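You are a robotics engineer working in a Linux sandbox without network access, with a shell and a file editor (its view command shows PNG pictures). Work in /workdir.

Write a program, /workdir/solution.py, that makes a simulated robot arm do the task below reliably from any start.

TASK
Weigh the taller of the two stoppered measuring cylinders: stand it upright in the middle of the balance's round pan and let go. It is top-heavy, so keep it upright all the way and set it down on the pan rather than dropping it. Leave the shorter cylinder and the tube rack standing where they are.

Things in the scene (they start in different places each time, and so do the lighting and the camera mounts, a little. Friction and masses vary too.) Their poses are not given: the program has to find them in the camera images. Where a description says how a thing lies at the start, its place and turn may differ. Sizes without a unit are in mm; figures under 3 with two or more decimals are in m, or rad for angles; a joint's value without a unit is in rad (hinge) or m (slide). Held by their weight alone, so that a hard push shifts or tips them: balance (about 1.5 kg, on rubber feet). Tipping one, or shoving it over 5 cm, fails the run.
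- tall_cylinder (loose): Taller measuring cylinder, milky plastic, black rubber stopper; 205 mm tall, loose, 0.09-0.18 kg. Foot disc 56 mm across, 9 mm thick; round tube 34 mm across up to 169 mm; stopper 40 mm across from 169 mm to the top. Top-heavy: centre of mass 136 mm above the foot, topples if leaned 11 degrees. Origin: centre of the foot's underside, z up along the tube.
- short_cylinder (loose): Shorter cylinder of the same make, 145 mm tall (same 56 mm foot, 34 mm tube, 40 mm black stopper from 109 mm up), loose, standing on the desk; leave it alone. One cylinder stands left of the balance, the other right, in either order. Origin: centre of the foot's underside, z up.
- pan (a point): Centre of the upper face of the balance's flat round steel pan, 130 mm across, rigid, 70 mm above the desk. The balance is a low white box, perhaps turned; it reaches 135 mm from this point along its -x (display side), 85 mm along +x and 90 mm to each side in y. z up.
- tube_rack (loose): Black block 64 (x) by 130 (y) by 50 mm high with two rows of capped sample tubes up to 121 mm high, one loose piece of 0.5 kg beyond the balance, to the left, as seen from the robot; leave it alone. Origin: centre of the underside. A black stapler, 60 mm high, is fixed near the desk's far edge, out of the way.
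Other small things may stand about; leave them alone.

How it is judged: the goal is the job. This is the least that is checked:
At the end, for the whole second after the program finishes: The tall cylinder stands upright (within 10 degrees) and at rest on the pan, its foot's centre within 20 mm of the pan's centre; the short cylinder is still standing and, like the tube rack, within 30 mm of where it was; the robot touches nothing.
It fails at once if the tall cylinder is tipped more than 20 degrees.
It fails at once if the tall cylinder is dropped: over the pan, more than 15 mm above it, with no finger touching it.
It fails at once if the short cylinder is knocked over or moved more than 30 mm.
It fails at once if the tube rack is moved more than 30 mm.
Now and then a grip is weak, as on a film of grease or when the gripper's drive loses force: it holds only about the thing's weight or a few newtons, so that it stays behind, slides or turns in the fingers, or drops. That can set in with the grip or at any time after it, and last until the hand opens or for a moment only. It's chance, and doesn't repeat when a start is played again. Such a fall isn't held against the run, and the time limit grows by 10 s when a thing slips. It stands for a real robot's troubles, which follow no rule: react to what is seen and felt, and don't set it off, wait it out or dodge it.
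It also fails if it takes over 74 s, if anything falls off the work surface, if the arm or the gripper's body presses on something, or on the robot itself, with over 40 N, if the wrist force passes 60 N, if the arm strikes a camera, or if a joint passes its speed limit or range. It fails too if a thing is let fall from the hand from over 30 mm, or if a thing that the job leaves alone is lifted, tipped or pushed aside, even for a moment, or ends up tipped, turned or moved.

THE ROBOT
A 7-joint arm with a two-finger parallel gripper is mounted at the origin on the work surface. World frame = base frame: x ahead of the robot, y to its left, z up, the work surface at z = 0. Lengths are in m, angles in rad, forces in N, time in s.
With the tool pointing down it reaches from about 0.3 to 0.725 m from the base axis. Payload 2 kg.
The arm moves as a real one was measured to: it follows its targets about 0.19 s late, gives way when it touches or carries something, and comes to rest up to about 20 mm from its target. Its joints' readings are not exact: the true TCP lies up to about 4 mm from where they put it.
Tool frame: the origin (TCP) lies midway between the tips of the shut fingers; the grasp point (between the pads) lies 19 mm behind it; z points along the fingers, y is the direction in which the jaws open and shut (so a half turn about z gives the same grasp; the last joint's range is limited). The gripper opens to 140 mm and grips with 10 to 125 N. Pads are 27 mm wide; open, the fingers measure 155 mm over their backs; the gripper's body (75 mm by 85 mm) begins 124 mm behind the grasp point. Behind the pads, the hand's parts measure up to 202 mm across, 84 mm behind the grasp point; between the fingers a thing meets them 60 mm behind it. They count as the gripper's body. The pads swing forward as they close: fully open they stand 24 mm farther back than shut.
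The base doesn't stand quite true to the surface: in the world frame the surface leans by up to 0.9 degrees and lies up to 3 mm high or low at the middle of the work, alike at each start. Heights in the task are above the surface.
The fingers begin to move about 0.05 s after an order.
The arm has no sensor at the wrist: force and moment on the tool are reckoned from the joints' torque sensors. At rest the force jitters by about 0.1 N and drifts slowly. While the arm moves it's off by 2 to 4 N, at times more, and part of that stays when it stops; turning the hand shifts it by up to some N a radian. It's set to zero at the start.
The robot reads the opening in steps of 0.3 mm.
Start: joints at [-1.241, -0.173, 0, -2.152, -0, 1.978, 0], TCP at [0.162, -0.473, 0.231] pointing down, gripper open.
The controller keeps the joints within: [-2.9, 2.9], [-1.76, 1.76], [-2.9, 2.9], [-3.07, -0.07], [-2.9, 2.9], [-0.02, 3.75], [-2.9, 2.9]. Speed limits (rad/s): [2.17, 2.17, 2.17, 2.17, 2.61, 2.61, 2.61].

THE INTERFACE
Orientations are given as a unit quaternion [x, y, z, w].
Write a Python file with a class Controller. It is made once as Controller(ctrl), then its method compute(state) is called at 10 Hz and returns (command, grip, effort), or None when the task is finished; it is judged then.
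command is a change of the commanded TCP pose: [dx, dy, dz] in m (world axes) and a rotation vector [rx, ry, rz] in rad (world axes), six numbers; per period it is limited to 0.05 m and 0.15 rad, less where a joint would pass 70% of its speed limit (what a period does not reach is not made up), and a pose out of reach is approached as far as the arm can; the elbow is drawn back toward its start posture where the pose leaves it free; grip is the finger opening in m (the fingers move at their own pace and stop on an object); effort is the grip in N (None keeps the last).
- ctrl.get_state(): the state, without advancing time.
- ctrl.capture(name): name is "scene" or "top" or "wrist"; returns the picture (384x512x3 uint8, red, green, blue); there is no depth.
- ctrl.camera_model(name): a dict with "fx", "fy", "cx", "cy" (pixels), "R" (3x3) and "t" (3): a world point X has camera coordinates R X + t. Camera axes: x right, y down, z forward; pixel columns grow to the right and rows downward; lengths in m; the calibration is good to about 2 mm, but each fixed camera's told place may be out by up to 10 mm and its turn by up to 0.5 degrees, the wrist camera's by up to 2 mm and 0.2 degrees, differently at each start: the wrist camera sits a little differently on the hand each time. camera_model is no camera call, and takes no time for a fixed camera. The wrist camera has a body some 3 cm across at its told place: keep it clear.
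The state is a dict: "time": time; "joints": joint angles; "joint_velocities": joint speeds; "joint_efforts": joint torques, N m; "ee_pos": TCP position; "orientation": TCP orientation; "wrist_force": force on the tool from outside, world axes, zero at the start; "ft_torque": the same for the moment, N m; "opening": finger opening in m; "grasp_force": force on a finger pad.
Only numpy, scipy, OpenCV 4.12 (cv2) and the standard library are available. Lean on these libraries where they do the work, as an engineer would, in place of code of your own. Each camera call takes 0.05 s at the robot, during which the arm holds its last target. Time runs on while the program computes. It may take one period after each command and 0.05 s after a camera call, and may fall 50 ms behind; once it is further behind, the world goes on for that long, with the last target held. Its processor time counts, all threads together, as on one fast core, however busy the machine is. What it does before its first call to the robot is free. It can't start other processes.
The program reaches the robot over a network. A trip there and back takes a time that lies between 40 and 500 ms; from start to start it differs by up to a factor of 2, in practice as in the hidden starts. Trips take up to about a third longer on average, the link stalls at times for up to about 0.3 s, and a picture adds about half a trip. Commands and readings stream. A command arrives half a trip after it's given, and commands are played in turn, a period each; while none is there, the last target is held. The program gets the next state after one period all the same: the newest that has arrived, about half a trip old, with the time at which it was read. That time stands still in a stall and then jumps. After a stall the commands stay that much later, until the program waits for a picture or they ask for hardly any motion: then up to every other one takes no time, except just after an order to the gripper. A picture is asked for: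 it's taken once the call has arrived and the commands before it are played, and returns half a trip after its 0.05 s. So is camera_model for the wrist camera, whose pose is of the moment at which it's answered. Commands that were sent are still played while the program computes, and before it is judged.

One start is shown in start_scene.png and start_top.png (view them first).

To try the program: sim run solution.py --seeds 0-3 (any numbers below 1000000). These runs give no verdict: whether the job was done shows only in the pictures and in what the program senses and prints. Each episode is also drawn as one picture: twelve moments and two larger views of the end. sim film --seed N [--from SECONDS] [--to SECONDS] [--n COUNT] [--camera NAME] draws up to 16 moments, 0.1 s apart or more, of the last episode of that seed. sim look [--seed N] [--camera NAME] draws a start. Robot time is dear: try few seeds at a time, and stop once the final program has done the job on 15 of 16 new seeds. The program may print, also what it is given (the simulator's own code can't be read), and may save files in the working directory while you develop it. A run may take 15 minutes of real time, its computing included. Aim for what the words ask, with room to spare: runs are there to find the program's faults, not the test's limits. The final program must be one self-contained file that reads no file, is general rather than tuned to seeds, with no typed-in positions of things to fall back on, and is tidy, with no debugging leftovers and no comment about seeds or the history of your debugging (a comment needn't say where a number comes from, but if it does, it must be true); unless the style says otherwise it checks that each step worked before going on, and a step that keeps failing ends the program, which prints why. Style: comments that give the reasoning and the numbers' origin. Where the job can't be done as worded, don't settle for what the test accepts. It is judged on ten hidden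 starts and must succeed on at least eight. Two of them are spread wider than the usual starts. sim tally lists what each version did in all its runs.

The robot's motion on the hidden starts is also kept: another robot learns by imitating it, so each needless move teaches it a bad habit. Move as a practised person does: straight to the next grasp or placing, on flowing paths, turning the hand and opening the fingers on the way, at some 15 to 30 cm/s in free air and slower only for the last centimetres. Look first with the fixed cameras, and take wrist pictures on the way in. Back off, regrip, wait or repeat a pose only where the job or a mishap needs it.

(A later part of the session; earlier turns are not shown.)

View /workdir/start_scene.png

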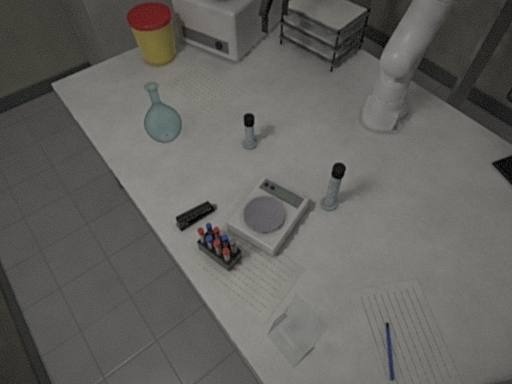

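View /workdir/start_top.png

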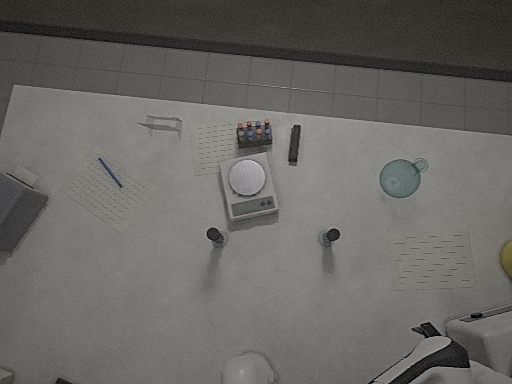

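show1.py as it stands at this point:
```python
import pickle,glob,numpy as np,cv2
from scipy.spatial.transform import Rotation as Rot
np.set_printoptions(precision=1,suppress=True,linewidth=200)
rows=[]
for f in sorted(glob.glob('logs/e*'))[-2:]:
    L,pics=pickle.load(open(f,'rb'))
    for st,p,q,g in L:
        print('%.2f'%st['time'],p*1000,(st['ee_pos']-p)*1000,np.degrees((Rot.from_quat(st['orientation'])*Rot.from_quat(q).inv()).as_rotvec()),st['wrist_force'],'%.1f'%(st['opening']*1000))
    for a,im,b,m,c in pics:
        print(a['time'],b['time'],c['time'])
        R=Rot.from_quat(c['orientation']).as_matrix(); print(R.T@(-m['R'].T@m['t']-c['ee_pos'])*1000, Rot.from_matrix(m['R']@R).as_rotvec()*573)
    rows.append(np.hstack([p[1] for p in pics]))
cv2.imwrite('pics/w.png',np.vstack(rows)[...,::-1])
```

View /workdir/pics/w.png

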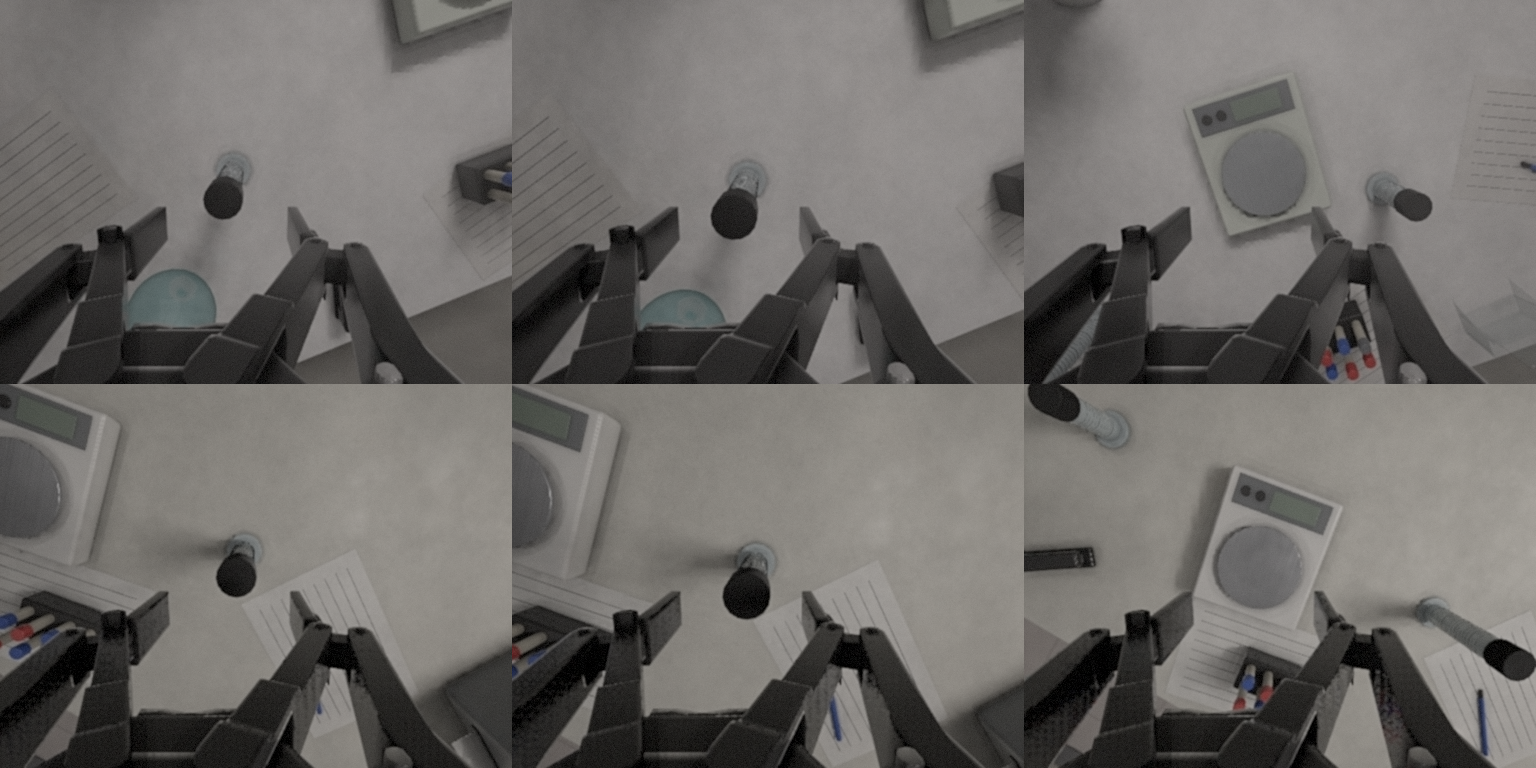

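```bash
cd /workdir; cat > solution.py <<'E'
import cv2
import numpy as np
from scipy import ndimage, optimize
from scipy.spatial.transform import Rotation

TALL_H, SHORT_H = 0.205, 0.145
STOPPER_R, STOPPER_H = 0.020, 0.036
FOOT_R, FOOT_H = 0.028, 0.009
PAN_R, PAN_Z = 0.065, 0.070
DT = 0.1
UP = np.array([0.0, 0.0, 1.0])
GRIP_DEPTH = 0.052
HOVER = 0.035
LIFT = 0.130
OPEN = 0.085
EFFORT = 30.0
SPEED = 0.28


class Failure(Exception):
    pass


class View:
    def __init__(self, image, model):
        self.image = image
        self.K = np.array([[model["fx"], 0, model["cx"]], [0, model["fy"], model["cy"]], [0, 0, 1]])
        self.R, self.t = np.array(model["R"]), np.array(model["t"])
        self.eye = -self.R.T @ self.t
        self.log = np.log(cv2.GaussianBlur(image.astype(np.float32).mean(2), (0, 0), 0.8) + 10)

    def project(self, points):
        p = (points @ self.R.T + self.t) @ self.K.T
        return p[..., :2] / p[..., 2:]

    def sample(self, pixels):
        flat = pixels.astype(np.float32).reshape(len(pixels), -1, 2)
        values = cv2.remap(self.log, flat, None, cv2.INTER_LINEAR, borderMode=cv2.BORDER_REPLICATE)
        return values.reshape(pixels.shape[:-1])

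    def along_ray(self, point, z):
        return self.eye + (point - self.eye) * (z - self.eye[2]) / (point[2] - self.eye[2])


def circle(n):
    a = np.arange(n) * 2 * np.pi / n
    return np.c_[np.cos(a), np.sin(a)]


def grid(centre, half, step, z):
    xs, ys = (c + np.arange(-h, h + step / 2, step) for c, h in zip(centre, half))
    return np.stack(np.broadcast_arrays(xs[:, None], ys[None, :], z), -1)


def peaks(score, points, spacing, count):
    i, j = np.nonzero(score == ndimage.maximum_filter(score, spacing))
    best = np.argsort(-score[i, j])[:count]
    return [(float(score[i[k], j[k]]), points[i[k], j[k]]) for k in best]


def dark_spots(view, points, count):
    pixels = view.project(points).astype(np.float32)
    radius = (view.K[0, 0] * STOPPER_R / (points @ view.R[2] + view.t[2]))[..., None].astype(np.float32)
    inner = np.array([view.sample(pixels + 0.6 * radius * d) for d in circle(8).astype(np.float32)])
    outer = np.array([view.sample(pixels + 1.55 * radius * d) for d in circle(16).astype(np.float32)])
    score = np.tanh((outer - inner.mean(0) - inner.std(0)) / 0.35).mean(0)
    return peaks(cv2.GaussianBlur(score, (0, 0), 0.8), points, 9, count)


def rings(view, points, radius, count):
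    step = points[1, 0, 0] - points[0, 0, 0]
    flat = view.sample(view.project(points))
    gx, gy = cv2.Sobel(flat, -1, 0, 1) / 8, cv2.Sobel(flat, -1, 1, 0) / 8
    norm = gx ** 2 + gy ** 2 + 0.015 ** 2
    n = int(radius / step) + 4
    kx, ky = np.mgrid[-n:n + 1, -n:n + 1]
    ring = np.exp(-0.5 * (np.hypot(kx, ky) - radius / step) ** 2)
    ring /= ring.sum()
    twice = 2 * np.arctan2(ky, kx)
    score = sum(cv2.filter2D(edge / norm, -1, ring * wave, borderType=cv2.BORDER_CONSTANT)
                for edge, wave in ((gx ** 2 - gy ** 2, np.cos(twice)), (2 * gx * gy, np.sin(twice))))
    return peaks(score, points, 15, count)


def intersect(view_a, a, view_b, b):
    da, db = a - view_a.eye, b - view_b.eye
    s, t = np.linalg.lstsq(np.c_[da, -db], view_b.eye - view_a.eye, rcond=None)[0]
    a, b = view_a.eye + s * da, view_b.eye + t * db
    return (a + b) / 2, np.linalg.norm(a - b)


WORK = (0.5, 0.0), (0.35, 0.55)


def find_stoppers(top, scene):
    points = grid(*WORK, 0.004, 0.16)
    in_top, in_scene = dark_spots(top, points, 10), dark_spots(scene, points, 10)
    pairs = []
    for score_a, a in in_top:
        for score_b, b in in_scene:
            centre, gap = intersect(top, a, scene, b)
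            if gap < 0.04 and 0.08 < centre[2] < 0.25 and score_a + score_b > 1.4:
                pairs.append((score_a + score_b - 5 * gap, centre))
    found = []
    for _, centre in sorted(pairs, key=lambda pair: -pair[0]):
        if all(np.linalg.norm(centre - other) > 0.1 for other in found):
            found.append(centre)
    return found


def find_pan(top, scene, stoppers):
    points = grid(*WORK, 0.003, PAN_Z)
    right, left = sorted(s[1] for s in stoppers)
    in_top, in_scene = rings(top, points, PAN_R, 5), rings(scene, points, PAN_R, 5)
    pairs = [(score_a + score_b, (a + b) / 2) for score_a, a in in_top for score_b, b in in_scene
             if np.linalg.norm(a - b) < 0.045 and right < a[1] < left]
    score, centre = max(pairs, key=lambda pair: pair[0], default=(0, None))
    return centre if score > 0.7 else None


def fit_stopper(view, guess, axis=UP):
    normals = circle(48)
    across = np.linalg.svd(axis[None])[2][1:]
    rim = STOPPER_R * circle(48) @ across
    body = np.r_[rim + axis * STOPPER_H / 2, rim - axis * STOPPER_H / 2]

    def contrast(shift, reach):
        pixels = view.project(guess + shift + body)
        outline = pixels[np.argmax(normals @ pixels.T, 1)]
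        inner, outer = view.sample(np.array([outline - reach * normals, outline + reach * normals]))
        return np.tanh((outer - inner) / 0.7).mean()

    shift = np.zeros(3)
    ray = (guess - view.eye) / np.linalg.norm(guess - view.eye)
    steps = np.r_[np.zeros((1, 3)), 0.002 * view.R[:2], 0.012 * ray[None]]
    for reach in (4.0, 1.5):
        fit = optimize.minimize(lambda s: -contrast(s, reach), shift, method="Nelder-Mead",
                                options=dict(initial_simplex=shift + steps, xatol=3e-4, fatol=1e-3, maxfev=80))
        shift = fit.x
    return -fit.fun, guess + shift


def eased(t, duration, ramp):
    ramp = min(ramp, duration / 2)

    def run_up(u):
        u = max(u, 0.0)
        return u - ramp / 2 if u > ramp else (u - ramp / np.pi * np.sin(np.pi * u / ramp)) / 2

    t = min(t, duration)
    return (run_up(t) - run_up(t - duration + ramp)) / (duration - ramp)


def pointing_down(point):
    return Rotation.from_euler("xz", [np.pi, np.arctan2(point[1], point[0])])


class Controller:
    def __init__(self, ctrl):
        self.ctrl = ctrl
        self.read(ctrl.get_state())
        self.goal_p, self.goal_r = self.p, self.r
        self.sent_p, self.sent_r = self.p, self.r
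        self.trim = np.zeros(6)
        self.history = []
        self.grip = self.state["opening"]
        self.steps = self.job()

    def compute(self, state):
        self.read(state)
        try:
            return next(self.steps, None)
        except Failure as why:
            print("Stopped:", why)
            return None

    def read(self, state):
        self.state = state
        self.p, self.r = np.array(state["ee_pos"]), Rotation.from_quat(state["orientation"])

    def update_trim(self):
        now = self.state["time"]
        late = self.trip + 0.25
        past = [h for h in self.history if h[0] <= now - late]
        if not past:
            return
        _, goal_p, goal_r, sent_p, sent_r = past[-1]
        window = past[-3:] + self.history[len(past):len(past) + 2]
        spread = np.ptp([np.r_[h[1], (h[2] * goal_r.inv()).as_rotvec()] for h in window], axis=0)
        weight = 0.3 / (1 + (spread / np.repeat([0.01, 0.02], 3)) ** 2)
        short = np.r_[sent_p - self.p, (sent_r * self.r.inv()).as_rotvec()]
        self.trim += weight * (short - self.trim)

    def command(self, p, r, trimming=True):
        if trimming:
            self.update_trim()
        self.goal_p, self.goal_r = p, r
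        p, r = p + self.trim[:3], Rotation.from_rotvec(self.trim[3:]) * r
        change = np.r_[p - self.sent_p, (r * self.sent_r.inv()).as_rotvec()]
        self.sent_p, self.sent_r = p, r
        self.history = self.history[-30:] + [(self.state["time"], self.goal_p, self.goal_r, p, r)]
        return change, self.grip, EFFORT

    def hold(self):
        return self.command(self.goal_p, self.goal_r, trimming=False)

    def glide(self, strokes, r=None, turn=None, until=None):
        p0, r0 = self.goal_p, self.goal_r
        total = max(start + duration for _, start, duration in strokes)
        rotation = np.zeros(3) if r is None else (r * r0.inv()).as_rotvec()
        turn = turn or (0, total)
        for k in range(1, int(np.ceil(total / DT - 0.3)) + 1):
            if until and until():
                return True
            t = k * DT
            p = p0 + sum(d * eased(t - start, duration, 0.6) for d, start, duration in strokes)
            yield self.command(p, Rotation.from_rotvec(rotation * eased(t - turn[0], turn[1], 0.6)) * r0)
        return False

    def fixed_view(self, name):
        view = View(self.ctrl.capture(name), self.ctrl.camera_model(name))
        self.read(self.ctrl.get_state())
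        return view

    def wrist_view(self):
        image = self.ctrl.capture("wrist")
        self.read(self.ctrl.get_state())
        R = self.mount["R"] @ self.r.as_matrix().T
        return View(image, dict(self.mount, R=R, t=self.mount["t"] - R @ self.p))

    def job(self):
        before = self.state["time"]
        model = self.ctrl.camera_model("wrist")
        top, scene = self.fixed_view("top"), self.fixed_view("scene")
        self.trip = (self.state["time"] - before - 0.1) / 3.5
        self.mount = dict(model, R=model["R"] @ self.r.as_matrix(), t=model["t"] + model["R"] @ self.p)
        stoppers = find_stoppers(top, scene)[:2]
        pan = find_pan(top, scene, stoppers)
        tall = max(stoppers, key=lambda s: s[2])
        print('trip', self.trip, 'tall', tall, 'pan', pan)
        self.grip = OPEN
        d = np.r_[tall[:2], TALL_H + HOVER] - self.goal_p
        T = np.linalg.norm(d) / SPEED + 0.6
        yield from self.glide([(d * [1, 1, 0], 0, T), (UP * (d[2] + 0.04), 0, T - 0.5), (-UP * 0.04, T - 0.5, 0.8)], pointing_down(tall), (0, T))
        view = self.wrist_view()
        z = TALL_H - STOPPER_H / 2
        s0, spot = dark_spots(view, grid(tall[:2], (0.04, 0.04), 0.002, z), 1)[0]
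        s1, fit = fit_stopper(view, spot)
        tall = view.along_ray(fit, z)
        print('stopper', s0, s1, fit, tall)
        d = np.r_[tall[:2], TALL_H - GRIP_DEPTH] - self.goal_p
        yield from self.glide([(d * [1, 1, 0], 0, 0.5), (d * UP, 0, 1.2)])
        for _ in range(2):
            yield self.command(self.goal_p, self.goal_r)
        self.grip = 0.0
        for _ in range(20):
            yield self.hold()
            if self.state["grasp_force"] > 0.5 * EFFORT:
                break
        print('grasp', self.state['opening'], self.state['grasp_force'], self.p - self.goal_p)
        foot = self.r.inv().apply(np.r_[tall[:2], 0] - self.p)
        foot[1] = 0
        r_grasp = self.r
        self.goal_r = r_grasp
        self.trim[3:] = (self.sent_r * r_grasp.inv()).as_rotvec()
        d = pan + UP * 0.04 - self.r.apply(foot) - self.goal_p
        T = np.linalg.norm(d[:2]) / 0.25 + 0.6
        yield from self.glide([(UP * LIFT, 0, 1.2), (d * [1, 1, 0], 0.6, T), (UP * (d[2] - LIFT), T + 0.2, 0.7)])
        view = self.wrist_view()
        s, pan2 = rings(view, grid(pan[:2], (0.1, 0.1), 0.0015, PAN_Z), PAN_R, 1)[0]
        print('pan', s, pan2, 'foot', self.p + self.r.apply(foot))
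        d = pan2 + UP * 0.008 - r_grasp.apply(foot) - self.goal_p
        yield from self.glide([(d * [1, 1, 0], 0, 0.5), (d * UP, 0, 0.7)])
        base = self.state['wrist_force'][2]
        for _ in range(30):
            if self.state['wrist_force'][2] > base + 5:
                break
            yield self.command(self.goal_p - UP * 0.002, self.goal_r)
        print('contact', self.p + self.r.apply(foot))
        self.grip = OPEN
        for _ in range(20):
            yield self.hold()
            if self.state["opening"] > 0.05:
                break
        yield from self.glide([(UP * 0.09, 0, 1.0)])
        view = self.wrist_view()
        z += PAN_Z
        s0, spot = dark_spots(view, grid(pan2[:2], (0.04, 0.04), 0.002, z), 1)[0]
        s1, fit = fit_stopper(view, spot)
        s, pan3 = rings(view, grid(pan[:2], (0.1, 0.1), 0.0015, PAN_Z), PAN_R, 1)[0]
        print('final', s0, s1, fit, view.along_ray(fit, z) - pan3, s)
E
cat > mkdev.sh <<'E'
#!/bin/bash
# dev.py = solution.py plus logging
cat solution.py > dev.py; cat >> dev.py <<'F'

import pickle, time, os
np.set_printoptions(precision=4, suppress=True)
_Base = Controller
class Controller(_Base):
    def __init__(self, ctrl):
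        self.L = []; self.V = []
        super().__init__(ctrl)
    def fixed_view(self, name):
        v = super().fixed_view(name); self.V.append((name, v.image, v.K, v.R, v.t, self.state)); return v
    def wrist_view(self):
        v = super().wrist_view(); self.V.append(('wrist', v.image, v.K, v.R, v.t, self.state)); return v
    def compute(self, state):
        if not self.L:
            self.name = '/workdir/logs/r%d_%d.pkl' % (time.time(), os.getpid()); print(self.name)
        out = super().compute(state)
        self.L.append((self.state, self.goal_p, self.goal_r.as_quat(), self.trim.copy(), self.grip))
        if out is None or len(self.L) % 20 == 0:
            pickle.dump((self.L, self.V), open(self.name, 'wb'))
        return out
F
E
chmod +x mkdev.sh; ./mkdev.sh; sim run dev.py --seeds 0-1
cat > show.py <<'E'
import pickle,sys,numpy as np
from scipy.spatial.transform import Rotation as Rot
np.set_printoptions(precision=1,suppress=True,linewidth=200)
L,V=pickle.load(open(sys.argv[1],'rb')); a,b=float(sys.argv[2]),float(sys.argv[3])
for st,p,q,tr,g in L:
    if a<=st['time']<=b: print('%.2f'%st['time'],p*1000,(st['ee_pos']-p)*1000,np.degrees((Rot.from_quat(st['orientation'])*Rot.from_quat(q).inv()).as_rotvec()),'tr',tr[:3]*1000,'F',st['wrist_force'],'%.1f %.1f'%(st['opening']*1000,st['grasp_force']))
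E
cat > wp.py <<'E'
import pickle,sys,numpy as np,cv2
rows=[]
for f in sys.argv[1:]:
    L,V=pickle.load(open(f,'rb')); rows.append(np.hstack([cv2.resize(v[1][70:340,100:380],None,fx=1.6,fy=1.6,interpolation=cv2.INTER_CUBIC) for v in V if v[0]=='wrist']))
w=max(r.shape[1] for r in rows)
cv2.imwrite('pics/w.png',np.vstack([np.pad(r,((0,0),(0,w-r.shape[1]),(0,0))) for r in rows])[...,::-1])
E
python3 wp.py logs/r*
```

View /workdir/pics/w.png

```text
seed 0: ran (15.62 s, 0.08 s of it while the program computed)
  peaks (forces smoothed over 0.04 s; joint_speed as a share of its limit): {'wrist_N': 3.98, 'joint_speed': 0.39}
  printed:
    /workdir/logs/r1799217199_4757.pkl
    trip 0.22142857142857145 tall [0.5275 0.3709 0.2096] pan [0.6165 0.0695 0.07  ]
    stopper 0.9981579780578613 0.8571281433105469 [0.5298 0.3702 0.1682] [0.5257 0.3689 0.187 ]
    grasp 0.038981999999999996 32.39518616348505 [ 0.0011 -0.0005 -0.0006]
    pan 0.5035304427146912 [0.6185 0.0565 0.07  ] foot [0.6044 0.0655 0.1138]
    contact [0.6176 0.0584 0.0678]
    final 0.997873067855835 0.8370453715324402 [0.6194 0.0625 0.2441] [ 0.0022 -0.0011  0.187 ] 0.45560482144355774
seed 1: ran (14.46 s, 0.08 s of it while the program computed)
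  peaks (forces smoothed over 0.04 s; joint_speed as a share of its limit): {'wrist_N': 9.81, 'joint_speed': 0.27}
  printed:
    /workdir/logs/r1799217199_4758.pkl
    trip 0.2285714285714286 tall [ 0.5603 -0.2681  0.1692] pan [0.42   0.1475 0.07  ]
    stopper 0.9957965612411499 0.768268883228302 [ 0.5597 -0.282   0.1643] [ 0.5561 -0.2776  0.187 ]
    grasp 0.038981999999999996 31.72878093602776 [-0.0009 -0.001   0.0006]
    pan 0.4589284062385559 [0.4175 0.133  0.07  ] foot [0.4125 0.1473 0.1092]
    contact [0.4179 0.1351 0.0754]
    final 0.9844524264335632 0.640477180480957 [0.4222 0.1328 0.2491] [0.0047 0.0043 0.187 ] 0.44734328985214233
seed 0 drawn, picture: /workdir/pics/film_20_0.png
seed 1 drawn, picture: /workdir/pics/film_20_1.png
2 run
```

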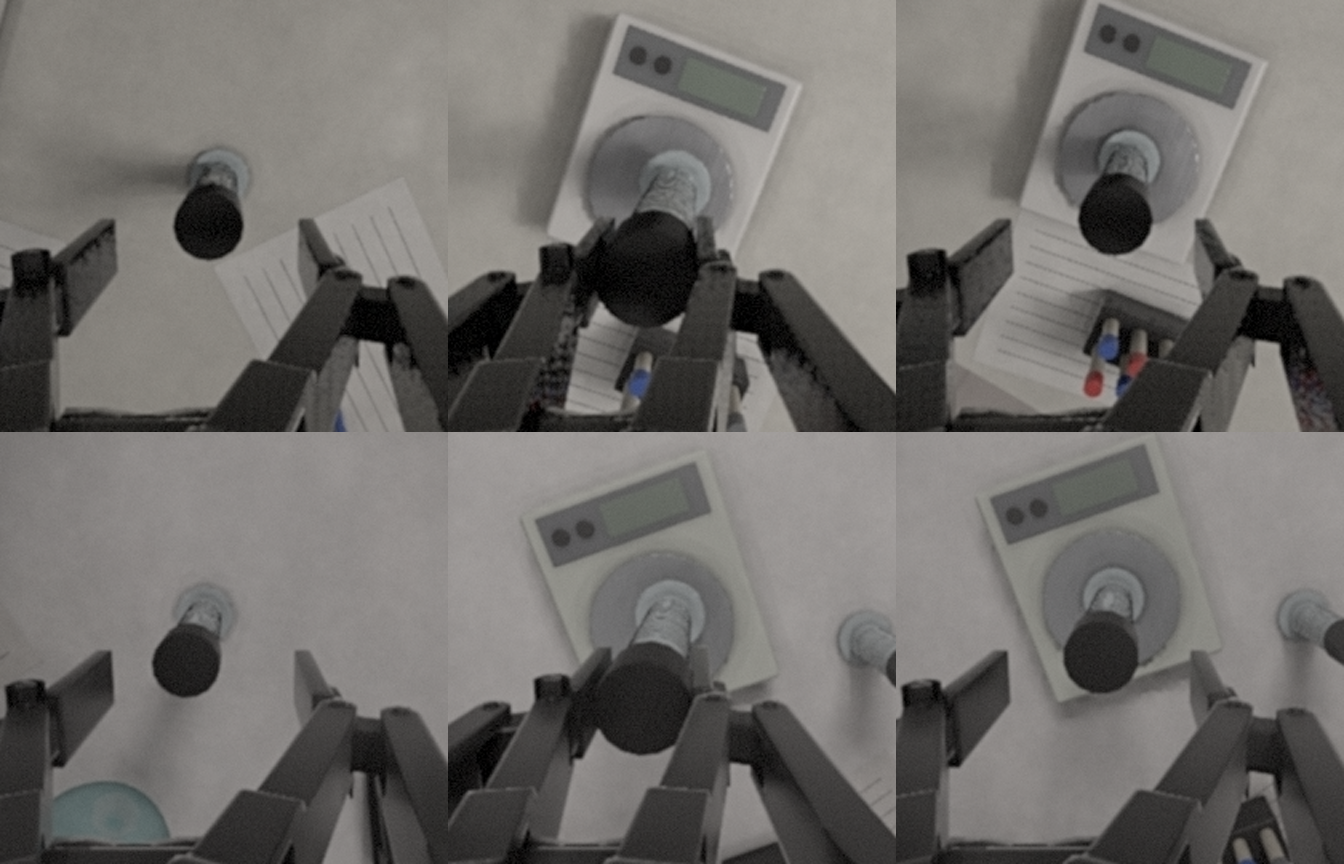

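```bash
cd /workdir; python3 show.py logs/r1799217199_4758.pkl 3 15; echo; python3 show.py logs/r1799217199_4757.pkl 10.5 15
```

View /workdir/pics/film_20_1.png

```text
3.09 [ 560.3 -268.1  250.5] [-59.9 -22.8  30.6] [ 0.9 -1.2 -5.8] tr [0.6 1.2 3.7] F [-0.1  2.2 -0.9] 84.9 0.0
3.18 [ 560.3 -268.1  243.6] [-40.2 -12.4  36.6] [ 1.1 -1.1 -3.5] tr [0.7 1.1 3.6] F [0.8 2.1 0.3] 84.9 0.0
3.27 [ 560.3 -268.1  240.5] [-23.8  -4.4  37.4] [ 1.2 -1.  -1.7] tr [0.8 1.  3.6] F [1.4 2.4 0.8] 84.9 0.0
3.39 [ 560.3 -268.1  240. ] [-8.9  2.3 31.3] [ 1.3 -0.7 -0.1] tr [0.9 0.6 3.5] F [1.1 2.3 1.6] 84.9 0.0
3.91 [ 560.1 -268.6  239.7] [-2.6  6.4  1.2] [1.8 1.5 1. ] tr [ 1.8 -1.2  3.3] F [ 0.9  3.8 -0.3] 84.9 0.0
4.01 [ 559.  -271.   237.5] [-1.2  9.   3.3] [1.8 1.5 1. ] tr [ 2.3 -2.4  3.2] F [ 0.6  3.9 -0.2] 84.9 0.0
4.11 [ 557.4 -274.7  232.1] [ 0.6 12.8  8.7] [1.7 1.5 1.1] tr [ 2.6 -3.3  3.1] F [ 0.8  4.  -0.4] 84.9 0.0
4.21 [ 556.3 -277.1  223. ] [ 1.8 15.2 17.8] [1.7 1.5 1.1] tr [ 2.8 -4.   3. ] F [ 0.7  3.8 -0.6] 84.9 0.0
4.31 [ 556.1 -277.6  210.7] [ 2.8 14.6 30.3] [1.6 1.3 1. ] tr [ 2.6 -4.1  2.9] F [ 0.5  4.3 -0.8] 84.9 0.0
4.41 [ 556.1 -277.6  196.5] [ 4.7 12.1 44.7] [1.3 1.  0.8] tr [ 2.2 -4.2  2.7] F [-0.1  4.3 -0.8] 84.9 0.0
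4.51 [ 556.1 -277.6  182.3] [ 6.2  8.5 57.8] [0.9 0.7 0.6] tr [ 1.4 -4.2  2.5] F [ 0.9  2.8 -0.4] 84.9 0.0
4.61 [ 556.1 -277.6  170. ] [ 6.4  4.2 65.7] [0.7 0.4 0.3] tr [ 0.4 -4.3  2.4] F [0.8 3.  1.8] 84.9 0.0
4.71 [ 556.1 -277.6  160.9] [ 5.5  0.4 67. ] [ 0.4  0.2 -0.1] tr [-0.4 -4.2  2.4] F [1.5 2.9 0.6] 84.9 0.0
4.81 [ 556.1 -277.6  155.5] [ 4.3 -1.4 61.6] [ 0.3  0.1 -0.3] tr [-0.8 -3.8  2.3] F [2.  2.9 2.1] 84.9 0.0
4.91 [ 556.1 -277.6  153.3] [ 3.5 -1.7 50.8] [ 0.2  0.  -0.3] tr [-0.9 -3.4  2.2] F [1.  1.7 1.5] 84.9 0.0
4.98 [ 556.1 -277.6  153. ] [ 2.8 -1.3 40.5] [ 0.1  0.  -0.2] tr [-0.8 -3.2  2.3] F [1.2 1.2 1.2] 84.9 0.0
5.10 [ 556.1 -277.6  153. ] [ 1.5 -0.6 24.1] [ 0.1  0.1 -0.2] tr [-0.9 -3.4  2.1] F [2.1 3.1 1.2] 84.9 0.0
5.21 [ 556.1 -277.6  153. ] [ 0.  -0.1 11.8] [ 0.1  0.2 -0.1] tr [-0.8 -3.6  2. ] F [2.1 3.1 1. ] 84.9 0.0
5.31 [ 556.1 -277.6  153. ] [-1.1  0.3  4.5] [ 0.1  0.3 -0.1] tr [-0.8 -3.6  2. ] F [1.5 3.3 0.6] 84.9 0.0
5.40 [ 556.1 -277.6  153. ] [-1.7  0.5  1.3] [ 0.   0.3 -0.1] tr [-0.8 -3.6  2. ] F [1.5 2.6 1.4] 84.9 0.0
5.50 [ 556.1 -277.6  153. ] [-1.7  0.4  0.6] [-0.1  0.3 -0.1] tr [-0.8 -3.6  2. ] F [1.3 2.3 1.5] 84.9 0.0
5.60 [ 556.1 -277.6  153. ] [-1.3 -0.   0.6] [-0.2  0.3 -0.1] tr [-0.8 -3.6  2. ] F [0.8 2.7 1.5] 84.9 0.0
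5.71 [ 556.1 -277.6  153. ] [-1.1 -0.6  0.6] [-0.3  0.2 -0.1] tr [-0.8 -3.6  2. ] F [0.7 2.6 1.2] 60.6 0.0
5.81 [ 556.1 -277.6  153.5] [-0.9 -1.   0.1] [0. 0. 0.] tr [-0.5 -3.3  1.9] F [0.5 2.2 2.4] 39.0 31.7
5.91 [ 556.1 -277.6  156.7] [-0.8 -1.2 -3.2] [-0.1 -0.   0. ] tr [-0.3 -3.   1.7] F [0.5 3.1 3. ] 39.0 31.9
6.01 [ 556.1 -277.6  164.8] [ -0.7  -1.1 -11.3] [-0.1  0.   0. ] tr [-0.2 -2.9  1.7] F [-0.1  3.1  2.2] 39.0 31.1
6.08 [ 556.1 -277.6  178.4] [ -0.9  -1.5 -25. ] [-0.2  0.1  0. ] tr [-0.1 -2.6  1.7] F [0.7 2.7 1.3] 39.5 10.1
6.20 [ 556.1 -277.6  196.8] [ -1.1  -1.8 -43.5] [-0.3  0.1  0. ] tr [ 0.  -2.4  1.7] F [0.4 3.1 1.6] 39.8 7.3
6.31 [ 556.1 -277.6  218. ] [ -1.1  -1.7 -64.7] [-0.3  0.1  0. ] tr [ 0.2 -2.1  1.7] F [0.1 3.1 1.5] 39.8 7.3
6.41 [ 555.9 -277.   239.2] [ -0.8  -2.2 -85.8] [-0.4  0.1  0.1] tr [ 0.3 -1.9  1.9] F [-0.1  2.9 -0.1] 39.8 7.2
6.49 [ 554.7 -273.4  257.6] [   0.9   -6.3 -102.8] [-0.5  0.   0.1] tr [ 0.3 -1.5  2. ] F [ 0.9  2.6 -1.9] 39.8 7.0
6.60 [ 551.9 -264.6  271.2] [   6.1  -17.  -108.9] [-0.8 -0.4  0. ] tr [-0.4 -0.7  2.1] F [ 1.9  2.8 -3.7] 38.7 34.7
6.71 [ 547.1 -249.6  279.3] [  11.6  -33.2 -101.3] [-1.  -0.4 -0. ] tr [-1.1  0.4  2.2] F [ 0.5  2.9 -3.2] 38.7 34.7
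6.81 [ 540.7 -229.4  282.5] [ 18.1 -54.3 -83.8] [-1.2 -0.5 -0.1] tr [-1.5  1.3  2.3] F [ 2.7  3.3 -2.3] 38.7 34.7
6.90 [ 533.3 -206.1  283. ] [ 25.3 -77.7 -62.8] [-1.4 -0.5 -0.1] tr [-1.7  1.7  2.4] F [ 2.   2.  -2.9] 38.7 34.7
6.99 [ 525.7 -182.3  283. ] [ 32.2 -99.6 -42.6] [-1.5 -0.7 -0.1] tr [-1.9  1.9  2.5] F [ 2.8  1.6 -0.7] 38.7 34.8
7.11 [ 518.1 -158.5  283. ] [  37.7 -115.8  -22.9] [-1.3 -0.7  0.1] tr [-2.2  2.   2.7] F [ 0.9  1.1 -1. ] 38.7 34.8
7.21 [ 510.5 -134.7  283. ] [  42.8 -127.5  -11.7] [-1.1 -0.6  0.4] tr [-2.4  2.1  3. ] F [ 0.5  0.1 -0.6] 38.7 34.8
7.31 [ 502.9 -110.8  283. ] [  48.8 -134.3   -4.5] [-0.7 -0.5  0.5] tr [-2.8  2.1  3.4] F [1.  0.7 0.2] 38.7 34.8
7.40 [495.3 -87.  283. ] [  53.5 -138.1   -1.9] [-0.4 -0.4  0.6] tr [-3.3  2.2  3.7] F [ 2.1  0.8 -0.9] 38.7 34.8
7.50 [487.7 -63.2 283. ] [  55.4 -136.8   -1.4] [-0.1 -0.2  0.7] tr [-3.7  2.3  3.8] F [ 1.6  1.8 -0.8] 38.7 34.8
7.61 [480.1 -39.4 283. ] [  54.5 -132.4   -1.5] [0.2 0.2 0.7] tr [-4.2  2.3  3.9] F [ 1.9  2.  -2.2] 38.7 34.8
7.71 [472.5 -15.6 283. ] [  53.4 -130.7   -1. ] [0.4 0.5 0.7] tr [-4.6  2.3  3.9] F [ 2.4  1.8 -0.8] 38.7 34.8
7.81 [464.9   8.3 283. ] [  51.9 -129.5   -0.3] [0.5 0.7 0.6] tr [-4.9  2.4  3.9] F [ 2.   1.3 -1. ] 38.7 34.8
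7.88 [457.3  32.1 283. ] [  52.6 -134.8    0.3] [0.5 0.9 0.6] tr [-5.3  2.4  3.7] F [ 2.2  0.5 -1.5] 38.7 34.8
8.01 [449.7  55.9 283. ] [  48.6 -127.8    1. ] [0.5 1.  0.5] tr [-5.6  2.5  3.4] F [ 2.4  1.4 -1.3] 38.7 34.8
8.10 [442.1  79.7 283. ] [  47.6 -129.1    1.3] [0.4 1.1 0.4] tr [-5.8  2.5  3.2] F [ 2.   1.  -0.9] 38.7 34.8
8.21 [434.8 102.8 283. ] [  44.9 -125.6    1.4] [0.3 1.1 0.3] tr [-6.   2.5  3. ] F [ 1.9  2.1 -1.4] 38.7 34.8
8.31 [428.4 122.6 283. ] [  41.9 -121.     1.4] [0.2 1.  0.2] tr [-6.1  2.5  2.8] F [ 2.   0.6 -1.5] 38.7 34.8
8.41 [423.9 136.9 282.5] [  37.4 -111.1    1.8] [0.1 1.  0.2] tr [-6.2  2.6  2.7] F [ 1.7  2.5 -1.7] 38.7 34.8
8.51 [421.2 145.2 280.1] [ 30.9 -95.3   4.1] [-0.   0.9  0.1] tr [-6.3  2.6  2.5] F [ 1.7  1.5 -1.1] 38.7 34.8
8.58 [420.2 148.3 275.5] [ 25.2 -80.6   8.5] [-0.1  0.8  0.1] tr [-6.4  2.6  2.4] F [ 1.6  1.4 -1.6] 38.7 34.8
8.71 [420.1 148.7 270. ] [ 14.4 -52.2  13.6] [-0.3  0.7  0. ] tr [-6.3  2.6  2.4] F [ 1.8  1.8 -0.9] 38.7 34.8
8.81 [420.1 148.7 265.8] [  6.2 -31.8  17.6] [-0.5  0.6  0. ] tr [-6.2  2.7  2.4] F [ 1.2  2.4 -0.6] 38.7 34.8
8.90 [420.1 148.7 263.8] [  0.1 -17.1  19.2] [-0.7  0.5  0. ] tr [-5.9  2.8  2.4] F [ 0.9  2.3 -0.4] 38.7 34.8
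9.01 [420.1 148.7 263.6] [-4.4 -6.  17.9] [-0.8  0.2  0. ] tr [-5.   2.8  2.2] F [ 1.9  2.6 -1.3] 38.7 34.8
9.54 [420. 148. 263.] [-7.4  0.5 -0.2] [-0.  -0.  -0.4] tr [-2.7  2.9  2.5] F [ 1.5  2.6 -0.3] 38.7 34.8
9.63 [419.3 144.3 259.4] [-6.6  4.4  3.5] [ 0.1 -0.  -0.4] tr [-1.2  2.9  2.6] F [1.5 2.6 0.1] 38.7 34.8
9.74 [418.4 138.7 252.1] [-5.5 10.3 10.9] [ 0.1 -0.1 -0.4] tr [-0.1  2.8  2.6] F [1.6 2.7 0.2] 38.7 34.8
9.84 [417.7 134.9 243.1] [-4.9 14.2 19.9] [ 0.1 -0.1 -0.4] tr [0.6 2.7 2.7] F [1.2 2.5 0.1] 38.7 34.8
9.94 [417.6 134.2 235.7] [-4.7 15.2 27.4] [ 0.2 -0.1 -0.4] tr [1.1 2.6 2.7] F [ 0.8  2.4 -0.4] 38.7 34.8
10.04 [417.6 134.2 232.2] [-4.1 15.1 31. ] [ 0.4 -0.2 -0.4] tr [1.9 2.4 2.6] F [ 1.   2.4 -0.1] 38.7 34.8
10.14 [417.6 134.2 231.6] [-3.4 13.4 29.5] [ 0.6 -0.2 -0.6] tr [2.4 2.1 2.5] F [1.6 2.8 0.8] 38.7 34.8
10.23 [417.6 134.2 229.6] [-2.8  9.7 26.6] [ 0.7 -0.3 -0.9] tr [2.7 1.7 2.4] F [ 1.7  2.5 -0.3] 38.7 34.8
10.34 [417.6 134.2 227.6] [-2.8  5.1 20.3] [ 0.7 -0.3 -1.3] tr [3.  1.2 2.2] F [ 1.6  2.1 -0. ] 38.7 34.8
10.44 [417.6 134.2 225.6] [-3.2  2.8 14.5] [ 0.7 -0.2 -1.3] tr [3.4 0.8 2. ] F [1.9 2.4 0.1] 38.7 34.8
10.54 [417.6 134.2 223.6] [-3.5  2.1 11. ] [ 0.6 -0.  -1.1] tr [4.  0.6 1.8] F [ 1.6  3.2 -1. ] 38.7 34.8
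10.64 [417.6 134.2 221.6] [-3.4  2.2 10.4] [ 0.4  0.  -0.8] tr [4.5 0.4 1.9] F [ 1.8  2.7 -0.7] 38.7 34.8
10.73 [417.6 134.2 219.6] [-2.9  2.2 11.2] [ 0.4  0.  -0.6] tr [4.9 0.2 1.7] F [ 2.1  2.5 -0.5] 38.7 34.8
10.83 [417.6 134.2 217.6] [-2.5  2.  11.9] [ 0.3 -0.  -0.4] tr [ 5.  -0.1  1.5] F [ 2.3  2.7 -0.2] 38.7 34.8
10.94 [417.6 134.2 215.6] [-1.6  1.8 13.5] [ 0.2 -0.1 -0.2] tr [ 5.  -0.4  0.9] F [1.6 2.7 2.6] 38.7 35.1
11.03 [417.6 134.2 213.6] [-1.2  1.7 15.5] [ 0.2 -0.2 -0.1] tr [ 5.1 -0.6  0.1] F [1.7 3.1 2.1] 38.7 35.0
11.14 [417.6 134.2 211.6] [-0.8  1.6 17.4] [ 0.2 -0.3  0.1] tr [ 5.2 -0.7 -1. ] F [1.2 3.  3.1] 38.7 35.2
11.22 [417.6 134.2 211.6] [-0.5  1.5 17.4] [ 0.2 -0.3  0.2] tr [ 5.2 -0.7 -1. ] F [0.4 2.5 5.5] 38.7 35.3
11.33 [417.6 134.2 211.6] [-0.3  1.4 17.4] [ 0.2 -0.4  0.3] tr [ 5.2 -0.7 -1. ] F [0.2 2.6 6.8] 38.7 35.4
11.43 [417.6 134.2 211.6] [-0.2  1.3 17.3] [ 0.2 -0.4  0.3] tr [ 5.2 -0.7 -1. ] F [-0.2  2.6  8.5] 38.7 35.6
11.53 [417.6 134.2 211.6] [-0.   1.2 17.2] [ 0.3 -0.5  0.4] tr [ 5.2 -0.7 -1. ] F [0.6 2.2 2.6] 39.8 10.0
11.63 [417.6 134.2 212.1] [ 1.   0.7 10.9] [ 0.2 -0.6  0.5] tr [ 4.9 -0.9 -3.9] F [1.4 2.3 0.6] 63.3 0.0
11.74 [417.6 134.2 215.9] [ 0.4 -0.3 -1.2] [ 0.1 -0.2  0.6] tr [ 4.8 -0.8 -4. ] F [ 1.9  2.5 -0.6] 84.6 0.0
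11.84 [417.6 134.2 224.9] [  0.3  -0.5 -14.2] [0.1 0.1 0.6] tr [ 4.9 -0.6 -2.9] F [ 1.1  1.2 -0. ] 84.9 0.0
11.94 [417.6 134.2 239.1] [  0.5  -0.5 -29.3] [0.1 0.1 0.6] tr [ 4.8 -0.5 -1.8] F [1.4 1.4 0.2] 84.9 0.0
12.04 [417.6 134.2 256.6] [  0.6  -0.4 -46.6] [0.1 0.1 0.6] tr [ 4.7 -0.5 -1.2] F [1.4 1.3 0.4] 84.9 0.0
12.14 [417.6 134.2 274. ] [  0.6  -0.3 -64. ] [0.1 0.1 0.5] tr [ 4.6 -0.5 -1.2] F [1.3 1.2 0.4] 84.9 0.0
12.24 [417.6 134.2 288.2] [  0.6  -0.1 -78. ] [0.1 0.1 0.4] tr [ 4.5 -0.6 -1.1] F [ 1.2  1.4 -0.2] 84.9 0.0
12.32 [417.6 134.2 297.2] [  2.    0.4 -85.3] [ 0.1 -0.1  0.4] tr [ 4.  -0.8 -1.1] F [ 0.7  1.  -1.3] 84.9 0.0
12.44 [417.6 134.2 301. ] [  5.7   1.9 -78.7] [ 0.2 -0.6  0.4] tr [ 2.5 -1.3 -0.9] F [ 0.5  1.7 -1. ] 84.9 0.0
12.54 [417.6 134.2 301.6] [  7.1   2.5 -63.8] [ 0.3 -0.7  0.3] tr [ 1.1 -1.8 -0.8] F [ 1.4  2.5 -1.5] 84.9 0.0
13.04 [417.6 134.2 301.6] [ 5.6  2.  -6.5] [ 0.4 -1.1  0.1] tr [ 1.1 -1.8 -0.8] F [ 2.1  2.  -0.2] 84.9 0.0

10.72 [616.5  70.1 261.8] [-8.1 -3.1  4.4] [-0.1  1.5  0.1] tr [-2.9  1.7  5.3] F [-4.9 -3.9 -0. ] 39.0 32.4
10.81 [617.1  66.7 258.2] [-8.5  0.4  7.9] [-0.1  1.5  0.1] tr [-1.2  2.4  4.6] F [-5.  -3.8  0.1] 39.0 32.4
10.92 [617.8  61.7 250.9] [-9.2  5.5 15.3] [-0.1  1.5  0.1] tr [-0.1  2.8  4.1] F [-5.  -3.7  0. ] 39.0 32.4
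11.03 [618.4  58.3 241.9] [-9.7  8.9 24.3] [-0.1  1.5  0.1] tr [0.7 3.1 3.8] F [-5.2 -3.7 -0. ] 39.0 32.4
11.12 [618.4  57.7 234.6] [-8.8  9.7 31.5] [-0.1  1.3  0.1] tr [0.9 3.3 3.5] F [-6.  -4.3 -0.6] 39.0 32.4
11.20 [618.4  57.7 231. ] [-7.1 10.  34.3] [-0.   1.   0.1] tr [1.3 3.4 3.3] F [-6.3 -3.9 -1. ] 39.0 32.3
11.32 [618.4  57.7 230.4] [-4.6  9.  31.3] [0.  0.6 0.1] tr [1.5 3.3 3.2] F [-6.3 -3.6 -0.8] 39.0 32.3
11.42 [618.4  57.7 228.4] [-2.9  5.9 27.1] [0.  0.4 0.1] tr [1.7 3.  3.1] F [-5.7 -3.4 -0.6] 39.0 32.4
11.52 [618.4  57.7 226.4] [-1.9  2.  20.8] [0.  0.2 0. ] tr [1.9 2.8 2.9] F [-5.2 -3.7 -0.7] 39.0 32.4
11.62 [618.4  57.7 224.4] [-1.7 -0.5 14.4] [ 0.   0.3 -0. ] tr [2.1 3.1 2.7] F [-5.4 -3.6 -0.6] 39.0 32.4
11.72 [618.4  57.7 222.4] [-1.7 -1.  10.3] [ 0.   0.3 -0. ] tr [2.4 3.5 2.6] F [-4.2 -4.  -1.1] 39.0 32.4
11.82 [618.4  57.7 220.4] [-1.9 -0.4  9.5] [0.1 0.3 0. ] tr [2.7 3.6 2.8] F [-4.5 -4.  -1.1] 39.0 32.4
11.91 [618.4  57.7 218.4] [-1.6  0.2 10.4] [0.1 0.2 0.1] tr [2.9 3.3 2.8] F [-4.  -4.1 -0.9] 39.0 32.4
12.02 [618.4  57.7 216.4] [-1.3  0.5 11.1] [0.1 0.1 0.1] tr [3.  3.  2.6] F [-4.3 -4.7 -1.2] 39.0 32.4
12.12 [618.4  57.7 214.4] [-1.1  0.7 11.4] [0.2 0.1 0.1] tr [3.1 2.8 2.3] F [-4.2 -4.2 -0.9] 39.0 32.4
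12.22 [618.4  57.7 212.4] [-1.   0.9 11.5] [0.2 0.  0.1] tr [3.2 2.8 2.1] F [-4.7 -4.  -1.2] 39.0 32.4
12.32 [618.4  57.7 210.4] [-1.1  1.2 11.7] [ 0.2 -0.   0.1] tr [3.3 2.6 1.9] F [-5.2 -3.3 -0.9] 39.0 32.4
12.42 [618.4  57.7 210.4] [-1.   1.3  9.8] [ 0.2 -0.   0.1] tr [3.3 2.6 1.9] F [-6.9 -3.4  4.5] 39.0 32.9
12.49 [618.4  57.7 210.4] [-0.3  1.5  9.8] [ 0.3 -0.2  0.2] tr [3.3 2.6 1.9] F [-5.3 -3.2  1.9] 39.0 32.6
12.61 [618.4  57.7 210.4] [-0.   1.7  9.7] [ 0.3 -0.2  0.2] tr [3.3 2.6 1.9] F [-5.6 -3.3  3.1] 39.0 32.7
12.71 [618.4  57.7 210.4] [0.2 1.9 9.6] [ 0.3 -0.3  0.2] tr [3.3 2.6 1.9] F [-5.9 -3.2  4.4] 39.0 32.8
12.82 [618.4  57.7 211. ] [0.4 1.7 6.2] [ 0.3 -0.3  0.2] tr [3.2 2.1 0.2] F [-4.2 -3.3  0.4] 65.7 0.0
12.92 [618.4  57.7 214.8] [ 0.   1.4 -0.7] [ 0.3 -0.2  0.1] tr [ 3.3  1.9 -0.4] F [-4.9 -4.3  0.3] 84.6 0.0
13.02 [618.4  57.7 223.8] [ -0.1   1.2 -11.5] [ 0.3 -0.1  0.1] tr [ 3.3  1.7 -0.3] F [-4.2 -4.4  0.3] 84.9 0.0
13.12 [618.4  57.7 238. ] [ -0.1   1.3 -26.1] [ 0.3 -0.1  0.1] tr [ 3.4  1.6 -0.1] F [-4.3 -4.3  0.8] 84.9 0.0
13.22 [618.4  57.7 255.4] [ -0.1   1.3 -43.5] [ 0.4 -0.1  0.1] tr [3.4 1.5 0.1] F [-4.2 -4.3  0.8] 84.9 0.0
13.32 [618.4  57.7 272.8] [ -0.1   1.4 -60.9] [ 0.4 -0.1  0.1] tr [ 3.4  1.3 -0. ] F [-4.4 -4.6  0.8] 84.9 0.0
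13.42 [618.4  57.7 287. ] [  0.    1.4 -75. ] [ 0.4 -0.1  0.1] tr [3.3 1.1 0.1] F [-4.7 -4.3  0.3] 84.9 0.0
13.53 [618.4  57.7 296. ] [  2.5   1.8 -81.1] [ 0.4 -0.5  0.1] tr [2.6 0.7 0.2] F [-5.9 -3.4 -1.4] 84.9 0.0
13.60 [618.4  57.7 299.8] [  5.1   2.2 -78.8] [ 0.5 -0.8  0.2] tr [1.3 0.4 0.3] F [-4.8 -4.5 -2.5] 84.9 0.0
13.71 [618.4  57.7 300.4] [  6.7   2.6 -64.1] [ 0.5 -1.   0.2] tr [-0.1 -0.1  0.5] F [-4.5 -4.4 -3. ] 84.9 0.0
14.21 [618.4  57.7 300.4] [ 4.1  2.8 -4.4] [ 0.6 -1.1  0.2] tr [-0.1 -0.1  0.5] F [-5.1 -3.7 -1. ] 84.9 0.0
```

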